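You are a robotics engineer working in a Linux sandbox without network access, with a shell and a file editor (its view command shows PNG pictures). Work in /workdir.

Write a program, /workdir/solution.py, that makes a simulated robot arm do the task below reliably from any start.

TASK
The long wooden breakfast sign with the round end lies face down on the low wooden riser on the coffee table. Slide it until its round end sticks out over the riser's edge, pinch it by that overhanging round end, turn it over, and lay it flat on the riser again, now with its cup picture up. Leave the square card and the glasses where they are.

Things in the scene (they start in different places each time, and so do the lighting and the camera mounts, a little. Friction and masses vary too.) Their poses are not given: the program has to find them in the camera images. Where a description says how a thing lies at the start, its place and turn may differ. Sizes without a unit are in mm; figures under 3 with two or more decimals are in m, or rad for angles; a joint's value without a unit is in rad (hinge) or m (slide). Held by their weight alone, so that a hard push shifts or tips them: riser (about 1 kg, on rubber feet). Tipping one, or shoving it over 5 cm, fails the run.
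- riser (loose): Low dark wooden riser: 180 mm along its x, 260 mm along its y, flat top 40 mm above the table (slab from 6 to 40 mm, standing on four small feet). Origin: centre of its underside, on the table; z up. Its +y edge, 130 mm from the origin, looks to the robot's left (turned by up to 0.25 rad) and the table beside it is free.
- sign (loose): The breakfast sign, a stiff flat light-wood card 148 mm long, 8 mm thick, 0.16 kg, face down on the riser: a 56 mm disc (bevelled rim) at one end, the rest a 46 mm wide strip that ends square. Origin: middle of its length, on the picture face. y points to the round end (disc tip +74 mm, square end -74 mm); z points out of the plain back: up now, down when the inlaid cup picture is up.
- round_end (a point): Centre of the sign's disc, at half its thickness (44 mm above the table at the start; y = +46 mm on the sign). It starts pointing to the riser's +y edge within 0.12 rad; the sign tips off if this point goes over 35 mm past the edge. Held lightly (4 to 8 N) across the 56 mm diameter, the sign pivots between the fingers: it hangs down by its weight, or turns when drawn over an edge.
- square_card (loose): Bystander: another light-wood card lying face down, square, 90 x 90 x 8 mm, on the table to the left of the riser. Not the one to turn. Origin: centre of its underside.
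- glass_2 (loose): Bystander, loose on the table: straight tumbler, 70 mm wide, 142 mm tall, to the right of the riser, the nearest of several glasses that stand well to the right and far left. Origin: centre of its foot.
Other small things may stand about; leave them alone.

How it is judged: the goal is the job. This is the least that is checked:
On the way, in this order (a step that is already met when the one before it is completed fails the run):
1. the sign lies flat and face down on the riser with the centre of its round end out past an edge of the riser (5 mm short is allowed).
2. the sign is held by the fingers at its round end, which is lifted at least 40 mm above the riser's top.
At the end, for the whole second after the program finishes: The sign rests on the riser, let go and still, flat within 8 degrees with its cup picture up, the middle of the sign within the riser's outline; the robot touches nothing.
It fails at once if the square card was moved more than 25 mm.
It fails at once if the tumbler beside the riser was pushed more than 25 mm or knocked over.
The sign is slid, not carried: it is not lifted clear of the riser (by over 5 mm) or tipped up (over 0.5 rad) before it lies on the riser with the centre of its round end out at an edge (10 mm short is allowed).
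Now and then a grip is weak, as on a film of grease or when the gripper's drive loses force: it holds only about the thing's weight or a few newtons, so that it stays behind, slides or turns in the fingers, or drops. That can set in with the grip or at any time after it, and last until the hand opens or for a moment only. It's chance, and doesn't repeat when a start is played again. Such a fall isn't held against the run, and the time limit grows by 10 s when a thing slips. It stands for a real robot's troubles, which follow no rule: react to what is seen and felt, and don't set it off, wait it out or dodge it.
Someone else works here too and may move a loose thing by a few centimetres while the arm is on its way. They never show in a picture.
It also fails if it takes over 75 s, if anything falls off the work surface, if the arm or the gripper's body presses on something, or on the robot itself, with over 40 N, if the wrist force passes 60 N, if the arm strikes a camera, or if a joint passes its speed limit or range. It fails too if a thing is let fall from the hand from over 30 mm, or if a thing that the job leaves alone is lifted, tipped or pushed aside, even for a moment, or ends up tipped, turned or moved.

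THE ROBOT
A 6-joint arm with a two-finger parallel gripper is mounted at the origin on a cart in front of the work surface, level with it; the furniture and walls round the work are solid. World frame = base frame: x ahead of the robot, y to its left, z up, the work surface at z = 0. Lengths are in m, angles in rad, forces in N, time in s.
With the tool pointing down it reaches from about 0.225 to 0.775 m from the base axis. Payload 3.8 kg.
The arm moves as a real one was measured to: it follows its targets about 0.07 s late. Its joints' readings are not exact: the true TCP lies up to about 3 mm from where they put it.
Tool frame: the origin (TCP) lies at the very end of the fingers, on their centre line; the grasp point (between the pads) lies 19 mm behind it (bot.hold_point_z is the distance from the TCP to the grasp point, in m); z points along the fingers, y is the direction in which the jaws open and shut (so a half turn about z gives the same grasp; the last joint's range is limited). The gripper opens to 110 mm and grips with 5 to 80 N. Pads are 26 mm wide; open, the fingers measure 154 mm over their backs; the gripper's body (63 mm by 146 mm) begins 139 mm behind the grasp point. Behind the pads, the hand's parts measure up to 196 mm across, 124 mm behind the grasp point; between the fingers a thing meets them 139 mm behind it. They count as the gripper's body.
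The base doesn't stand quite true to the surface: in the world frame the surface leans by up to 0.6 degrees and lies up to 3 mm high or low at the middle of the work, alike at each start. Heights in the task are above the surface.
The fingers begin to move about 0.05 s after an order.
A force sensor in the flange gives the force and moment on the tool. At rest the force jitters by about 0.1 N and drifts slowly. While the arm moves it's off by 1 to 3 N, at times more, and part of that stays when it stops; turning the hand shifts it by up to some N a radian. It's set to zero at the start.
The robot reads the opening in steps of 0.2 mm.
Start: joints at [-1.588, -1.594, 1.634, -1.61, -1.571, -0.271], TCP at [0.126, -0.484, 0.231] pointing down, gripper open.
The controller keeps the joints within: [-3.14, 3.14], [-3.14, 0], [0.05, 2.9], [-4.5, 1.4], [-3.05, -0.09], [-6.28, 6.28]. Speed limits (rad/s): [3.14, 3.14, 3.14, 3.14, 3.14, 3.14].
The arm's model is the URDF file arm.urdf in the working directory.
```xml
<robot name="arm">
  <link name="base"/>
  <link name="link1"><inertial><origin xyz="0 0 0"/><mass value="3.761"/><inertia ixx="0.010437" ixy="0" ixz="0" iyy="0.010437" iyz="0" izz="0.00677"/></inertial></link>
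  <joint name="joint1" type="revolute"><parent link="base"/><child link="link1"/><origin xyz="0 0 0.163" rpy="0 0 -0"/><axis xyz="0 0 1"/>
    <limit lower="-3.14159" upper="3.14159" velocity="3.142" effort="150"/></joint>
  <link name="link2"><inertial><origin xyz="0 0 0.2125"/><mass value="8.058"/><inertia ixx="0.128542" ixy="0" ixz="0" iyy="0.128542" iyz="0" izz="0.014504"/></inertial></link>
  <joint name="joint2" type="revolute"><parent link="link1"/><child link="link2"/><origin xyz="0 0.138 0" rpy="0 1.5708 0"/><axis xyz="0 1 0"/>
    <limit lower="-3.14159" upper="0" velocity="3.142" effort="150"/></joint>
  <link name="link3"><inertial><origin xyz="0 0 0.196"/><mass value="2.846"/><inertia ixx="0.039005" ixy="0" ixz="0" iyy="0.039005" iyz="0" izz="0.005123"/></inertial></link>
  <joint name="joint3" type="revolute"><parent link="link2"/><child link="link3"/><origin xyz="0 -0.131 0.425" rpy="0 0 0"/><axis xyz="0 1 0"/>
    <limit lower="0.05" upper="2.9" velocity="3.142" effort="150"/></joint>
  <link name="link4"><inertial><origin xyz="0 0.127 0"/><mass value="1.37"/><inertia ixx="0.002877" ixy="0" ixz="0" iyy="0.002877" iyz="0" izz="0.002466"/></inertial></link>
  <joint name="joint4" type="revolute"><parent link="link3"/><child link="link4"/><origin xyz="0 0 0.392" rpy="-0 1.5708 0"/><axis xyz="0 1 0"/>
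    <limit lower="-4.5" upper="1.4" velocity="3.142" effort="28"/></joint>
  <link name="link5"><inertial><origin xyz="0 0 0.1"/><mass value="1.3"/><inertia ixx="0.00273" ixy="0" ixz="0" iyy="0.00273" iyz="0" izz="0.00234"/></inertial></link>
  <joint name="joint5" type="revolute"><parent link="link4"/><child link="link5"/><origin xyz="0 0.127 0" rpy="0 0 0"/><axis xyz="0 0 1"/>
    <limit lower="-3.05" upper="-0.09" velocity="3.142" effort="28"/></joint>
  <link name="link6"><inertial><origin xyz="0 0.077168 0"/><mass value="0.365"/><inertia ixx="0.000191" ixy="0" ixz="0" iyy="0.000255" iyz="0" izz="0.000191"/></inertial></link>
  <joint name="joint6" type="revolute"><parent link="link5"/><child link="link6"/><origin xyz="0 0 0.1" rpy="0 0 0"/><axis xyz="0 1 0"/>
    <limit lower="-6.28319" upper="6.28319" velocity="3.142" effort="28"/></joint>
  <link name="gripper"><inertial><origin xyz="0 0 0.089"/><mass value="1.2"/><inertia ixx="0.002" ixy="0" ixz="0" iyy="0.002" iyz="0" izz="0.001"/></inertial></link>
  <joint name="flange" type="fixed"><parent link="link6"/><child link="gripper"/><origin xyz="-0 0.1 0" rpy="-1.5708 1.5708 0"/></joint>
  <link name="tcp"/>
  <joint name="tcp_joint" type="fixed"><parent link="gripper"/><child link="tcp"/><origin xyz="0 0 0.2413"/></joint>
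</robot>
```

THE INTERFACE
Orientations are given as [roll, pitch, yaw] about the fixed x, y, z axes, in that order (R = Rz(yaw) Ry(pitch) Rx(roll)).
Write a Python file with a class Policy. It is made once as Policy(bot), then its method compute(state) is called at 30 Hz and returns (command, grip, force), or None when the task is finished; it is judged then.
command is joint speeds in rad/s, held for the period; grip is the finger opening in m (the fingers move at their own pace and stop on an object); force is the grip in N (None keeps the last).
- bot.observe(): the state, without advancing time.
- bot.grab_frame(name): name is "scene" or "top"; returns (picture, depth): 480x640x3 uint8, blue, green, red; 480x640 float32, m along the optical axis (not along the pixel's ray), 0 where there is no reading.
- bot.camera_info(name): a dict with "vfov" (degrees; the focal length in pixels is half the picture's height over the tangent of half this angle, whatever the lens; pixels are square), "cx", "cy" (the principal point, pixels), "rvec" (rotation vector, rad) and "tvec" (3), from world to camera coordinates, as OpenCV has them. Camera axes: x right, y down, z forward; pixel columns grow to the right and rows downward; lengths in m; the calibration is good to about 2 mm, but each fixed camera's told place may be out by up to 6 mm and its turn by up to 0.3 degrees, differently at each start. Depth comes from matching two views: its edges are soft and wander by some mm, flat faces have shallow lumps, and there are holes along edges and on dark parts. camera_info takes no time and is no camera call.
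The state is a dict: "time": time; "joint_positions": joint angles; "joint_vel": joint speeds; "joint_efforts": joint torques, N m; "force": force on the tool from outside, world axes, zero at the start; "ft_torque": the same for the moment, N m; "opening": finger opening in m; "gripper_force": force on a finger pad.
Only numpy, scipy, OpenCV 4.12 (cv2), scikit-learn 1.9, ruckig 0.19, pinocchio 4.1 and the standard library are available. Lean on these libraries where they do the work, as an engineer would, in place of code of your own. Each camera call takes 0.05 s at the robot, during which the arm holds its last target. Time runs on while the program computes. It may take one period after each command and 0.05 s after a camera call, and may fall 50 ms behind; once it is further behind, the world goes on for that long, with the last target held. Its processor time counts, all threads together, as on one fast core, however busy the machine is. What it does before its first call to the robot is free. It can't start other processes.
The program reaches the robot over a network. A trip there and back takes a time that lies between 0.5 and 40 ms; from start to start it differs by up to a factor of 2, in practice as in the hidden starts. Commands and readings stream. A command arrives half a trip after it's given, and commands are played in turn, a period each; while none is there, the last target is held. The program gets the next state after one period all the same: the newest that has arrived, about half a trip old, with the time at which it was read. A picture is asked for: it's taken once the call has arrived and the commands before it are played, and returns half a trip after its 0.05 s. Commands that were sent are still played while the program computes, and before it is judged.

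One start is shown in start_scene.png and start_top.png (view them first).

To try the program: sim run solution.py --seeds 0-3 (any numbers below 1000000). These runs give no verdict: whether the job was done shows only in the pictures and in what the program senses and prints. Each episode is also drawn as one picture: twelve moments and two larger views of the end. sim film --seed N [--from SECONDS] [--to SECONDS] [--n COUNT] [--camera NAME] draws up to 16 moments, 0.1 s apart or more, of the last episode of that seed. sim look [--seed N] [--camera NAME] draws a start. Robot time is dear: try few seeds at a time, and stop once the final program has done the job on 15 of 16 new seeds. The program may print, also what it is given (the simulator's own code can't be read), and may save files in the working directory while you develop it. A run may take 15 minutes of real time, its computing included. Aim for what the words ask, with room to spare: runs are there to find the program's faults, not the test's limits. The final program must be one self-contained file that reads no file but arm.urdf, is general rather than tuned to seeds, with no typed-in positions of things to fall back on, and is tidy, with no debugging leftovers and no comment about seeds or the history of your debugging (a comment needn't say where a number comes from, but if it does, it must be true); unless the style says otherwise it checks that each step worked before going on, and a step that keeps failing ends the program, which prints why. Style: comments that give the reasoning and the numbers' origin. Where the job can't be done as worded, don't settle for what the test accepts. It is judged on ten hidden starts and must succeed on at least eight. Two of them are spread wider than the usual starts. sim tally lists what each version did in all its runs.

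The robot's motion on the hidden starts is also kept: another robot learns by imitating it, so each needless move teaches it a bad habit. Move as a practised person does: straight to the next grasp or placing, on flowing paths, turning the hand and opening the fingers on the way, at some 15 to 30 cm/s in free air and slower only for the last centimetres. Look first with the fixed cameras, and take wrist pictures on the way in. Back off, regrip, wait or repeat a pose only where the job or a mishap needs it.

View /workdir/start_scene.png

View /workdir/start_top.png

```bash
cd /workdir; ls -la; cat arm.urdf | head -50; sim --help; nproc
```

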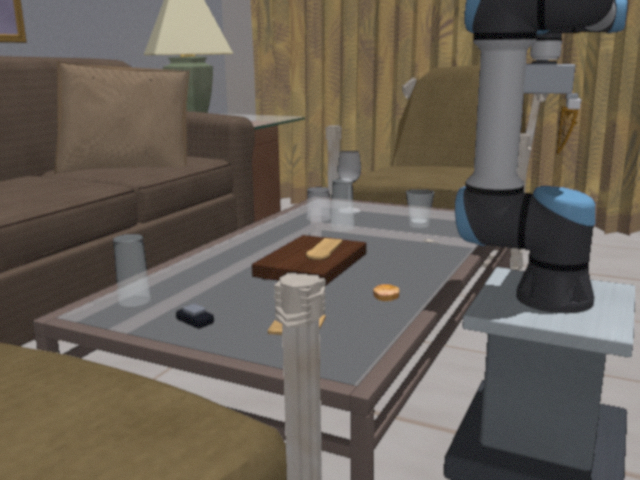

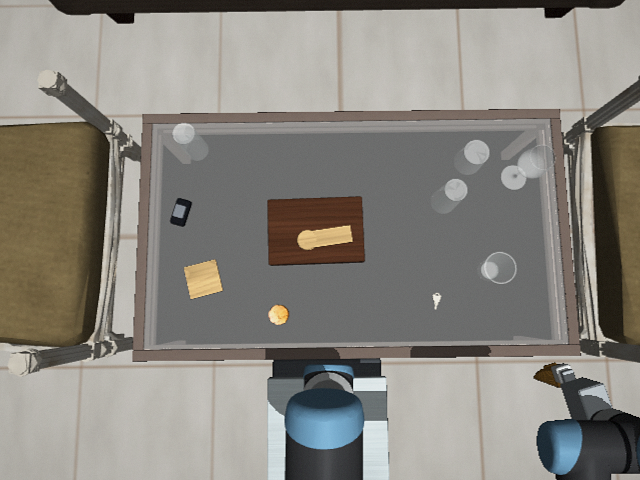

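```text
total 876
drwxr-xr-x  3 agent agent   4096 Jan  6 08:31 .
drwxr-xr-x 23 root  root    4096 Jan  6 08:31 ..
-rw-r--r--  1 agent agent   2853 Jan  1  1970 arm.urdf
drwxr-xr-x  2 agent agent   4096 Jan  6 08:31 pics
-rw-r--r--  1 agent agent 450181 Jan  1  1970 start_scene.png
-rw-r--r--  1 agent agent 427446 Jan  1  1970 start_top.png
<robot name="arm">
  <link name="base"/>
  <link name="link1"><inertial><origin xyz="0 0 0"/><mass value="3.761"/><inertia ixx="0.010437" ixy="0" ixz="0" iyy="0.010437" iyz="0" izz="0.00677"/></inertial></link>
  <joint name="joint1" type="revolute"><parent link="base"/><child link="link1"/><origin xyz="0 0 0.163" rpy="0 0 -0"/><axis xyz="0 0 1"/>
    <limit lower="-3.14159" upper="3.14159" velocity="3.142" effort="150"/></joint>
  <link name="link2"><inertial><origin xyz="0 0 0.2125"/><mass value="8.058"/><inertia ixx="0.128542" ixy="0" ixz="0" iyy="0.128542" iyz="0" izz="0.014504"/></inertial></link>
  <joint name="joint2" type="revolute"><parent link="link1"/><child link="link2"/><origin xyz="0 0.138 0" rpy="0 1.5708 0"/><axis xyz="0 1 0"/>
    <limit lower="-3.14159" upper="0" velocity="3.142" effort="150"/></joint>
  <link name="link3"><inertial><origin xyz="0 0 0.196"/><mass value="2.846"/><inertia ixx="0.039005" ixy="0" ixz="0" iyy="0.039005" iyz="0" izz="0.005123"/></inertial></link>
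  <joint name="joint3" type="revolute"><parent link="link2"/><child link="link3"/><origin xyz="0 -0.131 0.425" rpy="0 0 0"/><axis xyz="0 1 0"/>
    <limit lower="0.05" upper="2.9" velocity="3.142" effort="150"/></joint>
  <link name="link4"><inertial><origin xyz="0 0.127 0"/><mass value="1.37"/><inertia ixx="0.002877" ixy="0" ixz="0" iyy="0.002877" iyz="0" izz="0.002466"/></inertial></link>
  <joint name="joint4" type="revolute"><parent link="link3"/><child link="link4"/><origin xyz="0 0 0.392" rpy="-0 1.5708 0"/><axis xyz="0 1 0"/>
    <limit lower="-4.5" upper="1.4" velocity="3.142" effort="28"/></joint>
  <link name="link5"><inertial><origin xyz="0 0 0.1"/><mass value="1.3"/><inertia ixx="0.00273" ixy="0" ixz="0" iyy="0.00273" iyz="0" izz="0.00234"/></inertial></link>
  <joint name="joint5" type="revolute"><parent link="link4"/><child link="link5"/><origin xyz="0 0.127 0" rpy="0 0 0"/><axis xyz="0 0 1"/>
    <limit lower="-3.05" upper="-0.09" velocity="3.142" effort="28"/></joint>
  <link name="link6"><inertial><origin xyz="0 0.077168 0"/><mass value="0.365"/><inertia ixx="0.000191" ixy="0" ixz="0" iyy="0.000255" iyz="0" izz="0.000191"/></inertial></link>
  <joint name="joint6" type="revolute"><parent link="link5"/><child link="link6"/><origin xyz="0 0 0.1" rpy="0 0 0"/><axis xyz="0 1 0"/>
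    <limit lower="-6.28319" upper="6.28319" velocity="3.142" effort="28"/></joint>
  <link name="gripper"><inertial><origin xyz="0 0 0.089"/><mass value="1.2"/><inertia ixx="0.002" ixy="0" ixz="0" iyy="0.002" iyz="0" izz="0.001"/></inertial></link>
  <joint name="flange" type="fixed"><parent link="link6"/><child link="gripper"/><origin xyz="-0 0.1 0" rpy="-1.5708 1.5708 0"/></joint>
  <link name="tcp"/>
  <joint name="tcp_joint" type="fixed"><parent link="gripper"/><child link="tcp"/><origin xyz="0 0 0.2413"/></joint>
</robot>usage: sim [-h] {run,look,film,tally} ...

positional arguments:
  {run,look,film,tally}

options:
  -h, --help            show this help message and exit
4
```

```bash
cd /workdir; sim run --help; sim look --help; sim film --help; sim tally; ls pics; python -c "import matplotlib; print(matplotlib.__version__)"; python -V
```

```text
usage: sim run [-h] [--seeds SEEDS] [--film] program

positional arguments:
  program

options:
  -h, --help     show this help message and exit
  --seeds SEEDS
  --film
usage: sim look [-h] [--seed SEED] [--camera CAMERA]

options:
  -h, --help       show this help message and exit
  --seed SEED
  --camera CAMERA
usage: sim film [-h] [--seed SEED] [--from START] [--to STOP] [--n N]
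                [--camera CAMERA]

options:
  -h, --help       show this help message and exit
  --seed SEED
  --from START
  --to STOP
  --n N
  --camera CAMERA
no runs yet
Python 3.13.15
Traceback (most recent call last):
  File "<string>", line 1, in <module>
    import matplotlib; print(matplotlib.__version__)
    ^^^^^^^^^^^^^^^^^
ModuleNotFoundError: No module named 'matplotlib'
```

```bash
cd /workdir; mkdir -p dev; cat > dev/cap.py <<'E'
import numpy as np, pickle, os, time
class Policy:
    def __init__(s,bot):
        s.bot=bot
    def compute(s,st):
        d={'st':st}
        for n in ('top','scene'):
            d[n]=s.bot.grab_frame(n); d[n+'_info']=s.bot.camera_info(n)
        k=0
        while os.path.exists(f'/workdir/dev/cap{k}.pkl'): k+=1
        pickle.dump(d,open(f'/workdir/dev/cap{k}.pkl','wb'))
        print(k,d['top_info'],d['scene_info'],st,s.bot.observe()['time'],s.bot.hold_point_z,[a for a in dir(s.bot) if a[0]!='_'])
        return None
E
sim run dev/cap.py --seeds 0-5; ls dev pics
```

```text
seed 0: ran (1.45 s)
  peaks (forces smoothed over 0.04 s; joint_speed as a share of its limit): {'wrist_N': 0.05, 'joint_speed': 0.0}
  printed:
    2 {'vfov': 52.17206568234646, 'cx': 325.8459342927448, 'cy': 235.37211007630617, 'rvec': array([ 2.15128663, -2.14578202,  0.14882891]), 'tvec': array([0.00439889, 0.53071055, 1.29926476])} {'vfov': 41.5559595601566, 'cx': 325.702807860118, 'cy': 244.04400302502347, 'rvec': array([ 0.46557595, -2.2749029 ,  1.69563685]), 'tvec': array([0.44057191, 0.10339117, 1.27746102])} {'time': 0.0, 'joint_positions': array([-1.588308, -1.594296,  1.6338  , -1.610304, -1.5708  , -0.271308]), 'joint_vel': array([ 7.57439459e-04, -3.51762879e-04, -1.46136458e-03, -1.10582293e-03,
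           -1.37080542e-03, -4.37628826e-05]), 'joint_efforts': array([ 8.93240515e-02, -2.33491526e+01, -2.45851822e+01, -2.84827680e+00,
            2.26300207e-02,  6.63216293e-03]), 'force': array([0., 0., 0.]), 'ft_torque': array([-2.85252440e-05, -4.01359296e-04,  2.42786412e-04]), 'gripper_force': 0.0, 'opening': 0.110453} 0.1417 0.0189 ['PlanningError', 'camera_info', 'grab_frame', 'hold_point_z', 'observe']
seed 1: ran (1.46 s)
  peaks (forces smoothed over 0.04 s; joint_speed as a share of its limit): {'wrist_N': 0.05, 'joint_speed': 0.0}
  printed:
    1 {'vfov': 52.17206568234646, 'cx': 325.8459342927448, 'cy': 235.37211007630617, 'rvec': array([ 2.14259731, -2.18390055,  0.1271248 ]), 'tvec': array([-0.00198422,  0.49794115,  1.30744283])} {'vfov': 41.5559595601566, 'cx': 325.702807860118, 'cy': 244.04400302502347, 'rvec': array([ 0.51628955, -2.26777419,  1.68886188]), 'tvec': array([0.48893473, 0.10871228, 1.27769374])} {'time': 0.0, 'joint_positions': array([-1.588296, -1.594296,  1.6338  , -1.610304, -1.5708  , -0.271296]), 'joint_vel': array([-0.00021514,  0.00033383, -0.00125393, -0.00057902,  0.00133557,
            0.0011834 ]), 'joint_efforts': array([ 9.29842190e-02, -2.33712856e+01, -2.45768284e+01, -2.84577021e+00,
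            4.12814196e-02,  1.55985723e-02]), 'force': array([0., 0., 0.]), 'ft_torque': array([0.00465198, 0.00310114, 0.00175292]), 'gripper_force': 0.0, 'opening': 0.110453} 0.15 0.0189 ['PlanningError', 'camera_info', 'grab_frame', 'hold_point_z', 'observe']
seed 2: ran (1.43 s)
  peaks (forces smoothed over 0.04 s; joint_speed as a share of its limit): {'wrist_N': 0.05, 'joint_speed': 0.0}
  printed:
    0 {'vfov': 52.17206568234646, 'cx': 325.8459342927448, 'cy': 235.37211007630617, 'rvec': array([ 2.11526132, -2.17948919,  0.13719014]), 'tvec': array([0.00898779, 0.5151057 , 1.32747396])} {'vfov': 41.5559595601566, 'cx': 325.702807860118, 'cy': 244.04400302502347, 'rvec': array([ 0.51652298, -2.27805081,  1.69340733]), 'tvec': array([0.44982618, 0.11460808, 1.27648437])} {'time': 0.0, 'joint_positions': array([-1.588296, -1.594296,  1.6338  , -1.610304, -1.5708  , -0.271296]), 'joint_vel': array([-3.90520886e-04, -5.44265169e-04,  8.41429608e-04, -1.30418652e-05,
            6.54089365e-04, -1.07791265e-03]), 'joint_efforts': array([ 8.93846860e-02, -2.33861636e+01, -2.45858418e+01, -2.84861328e+00,
            2.41615507e-02, -1.22774241e-02]), 'force': array([0., 0., 0.]), 'ft_torque': array([-7.14132088e-05,  6.75831417e-04,  5.09640047e-04]), 'gripper_force': 0.0, 'opening': 0.110453} 0.125 0.0189 ['PlanningError', 'camera_info', 'grab_frame', 'hold_point_z', 'observe']
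seed 3: ran (1.46 s)
  peaks (forces smoothed over 0.04 s; joint_speed as a share of its limit): {'wrist_N': 0.05, 'joint_speed': 0.0}
  printed:
    3 {'vfov': 52.17206568234646, 'cx': 325.8459342927448, 'cy': 235.37211007630617, 'rvec': array([ 2.14132298, -2.16911692,  0.12489277]), 'tvec': array([-4.21058386e-04,  5.12045583e-01,  1.32719830e+00])} {'vfov': 41.5559595601566, 'cx': 325.702807860118, 'cy': 244.04400302502347, 'rvec': array([ 0.53919632, -2.26904341,  1.71317717]), 'tvec': array([0.46240204, 0.13985693, 1.28199667])} {'time': 0.0, 'joint_positions': array([-1.588296, -1.594296,  1.6338  , -1.610304, -1.5708  , -0.271296]), 'joint_vel': array([-0.00062214,  0.00078862,  0.00010098,  0.00026692, -0.00047594,
           -0.00074764]), 'joint_efforts': array([ 7.52579289e-02, -2.34111603e+01, -2.45896443e+01, -2.82967724e+00,
            3.21263421e-02, -2.53973217e-03]), 'force': array([0., 0., 0.]), 'ft_torque': array([-0.00366225,  0.00057361,  0.00279182]), 'gripper_force': 0.0, 'opening': 0.110453} 0.15 0.0189 ['PlanningError', 'camera_info', 'grab_frame', 'hold_point_z', 'observe']
seed 4: ran (1.45 s)
  peaks (forces smoothed over 0.04 s; joint_speed as a share of its limit): {'wrist_N': 0.05, 'joint_speed': 0.0}
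  printed:
    5 {'vfov': 52.17206568234646, 'cx': 325.8459342927448, 'cy': 235.37211007630617, 'rvec': array([ 2.11440474, -2.18445297,  0.15617947]), 'tvec': array([1.04198554e-03, 5.34148175e-01, 1.29008095e+00])} {'vfov': 41.5559595601566, 'cx': 325.702807860118, 'cy': 244.04400302502347, 'rvec': array([ 0.52296213, -2.28436483,  1.69039597]), 'tvec': array([0.47229852, 0.12115549, 1.2949446 ])} {'time': 0.0, 'joint_positions': array([-1.588296, -1.594296,  1.6338  , -1.610292, -1.5708  , -0.271296]), 'joint_vel': array([-9.95659601e-05,  4.18950030e-04, -4.52974167e-04, -1.14826485e-03,
           -8.47238660e-04,  2.90786463e-04]), 'joint_efforts': array([ 8.64411341e-02, -2.33992595e+01, -2.45897199e+01, -2.84191990e+00,
            9.06688096e-03, -9.35556004e-03]), 'force': array([0., 0., 0.]), 'ft_torque': array([ 0.00064965, -0.00121507,  0.00568593]), 'gripper_force': 0.0, 'opening': 0.110453} 0.1417 0.0189 ['PlanningError', 'camera_info', 'grab_frame', 'hold_point_z', 'observe']
seed 5: ran (1.45 s)
  peaks (forces smoothed over 0.04 s; joint_speed as a share of its limit): {'wrist_N': 0.05, 'joint_speed': 0.0}
  printed:
    4 {'vfov': 52.17206568234646, 'cx': 325.8459342927448, 'cy': 235.37211007630617, 'rvec': array([ 2.12345951, -2.1660531 ,  0.15763191]), 'tvec': array([3.99764294e-04, 5.20611629e-01, 1.32062373e+00])} {'vfov': 41.5559595601566, 'cx': 325.702807860118, 'cy': 244.04400302502347, 'rvec': array([ 0.50594421, -2.23988613,  1.70889852]), 'tvec': array([0.49111264, 0.13278428, 1.28405436])} {'time': 0.0, 'joint_positions': array([-1.588296, -1.594296,  1.6338  , -1.610304, -1.5708  , -0.271308]), 'joint_vel': array([ 4.36312404e-04,  1.57021689e-03, -7.38605485e-04, -1.77576321e-03,
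            2.35354996e-04, -6.58760153e-05]), 'joint_efforts': array([ 8.81106626e-02, -2.34301943e+01, -2.46066257e+01, -2.83414044e+00,
            4.53677355e-03,  7.73874609e-03]), 'force': array([0., 0., 0.]), 'ft_torque': array([-0.00547209, -0.00192459, -0.00046685]), 'gripper_force': 0.0, 'opening': 0.110453} 0.1417 0.0189 ['PlanningError', 'camera_info', 'grab_frame', 'hold_point_z', 'observe']
6 run
dev:
cap.py
cap0.pkl
cap1.pkl
cap2.pkl
cap3.pkl
cap4.pkl
cap5.pkl

pics:
```

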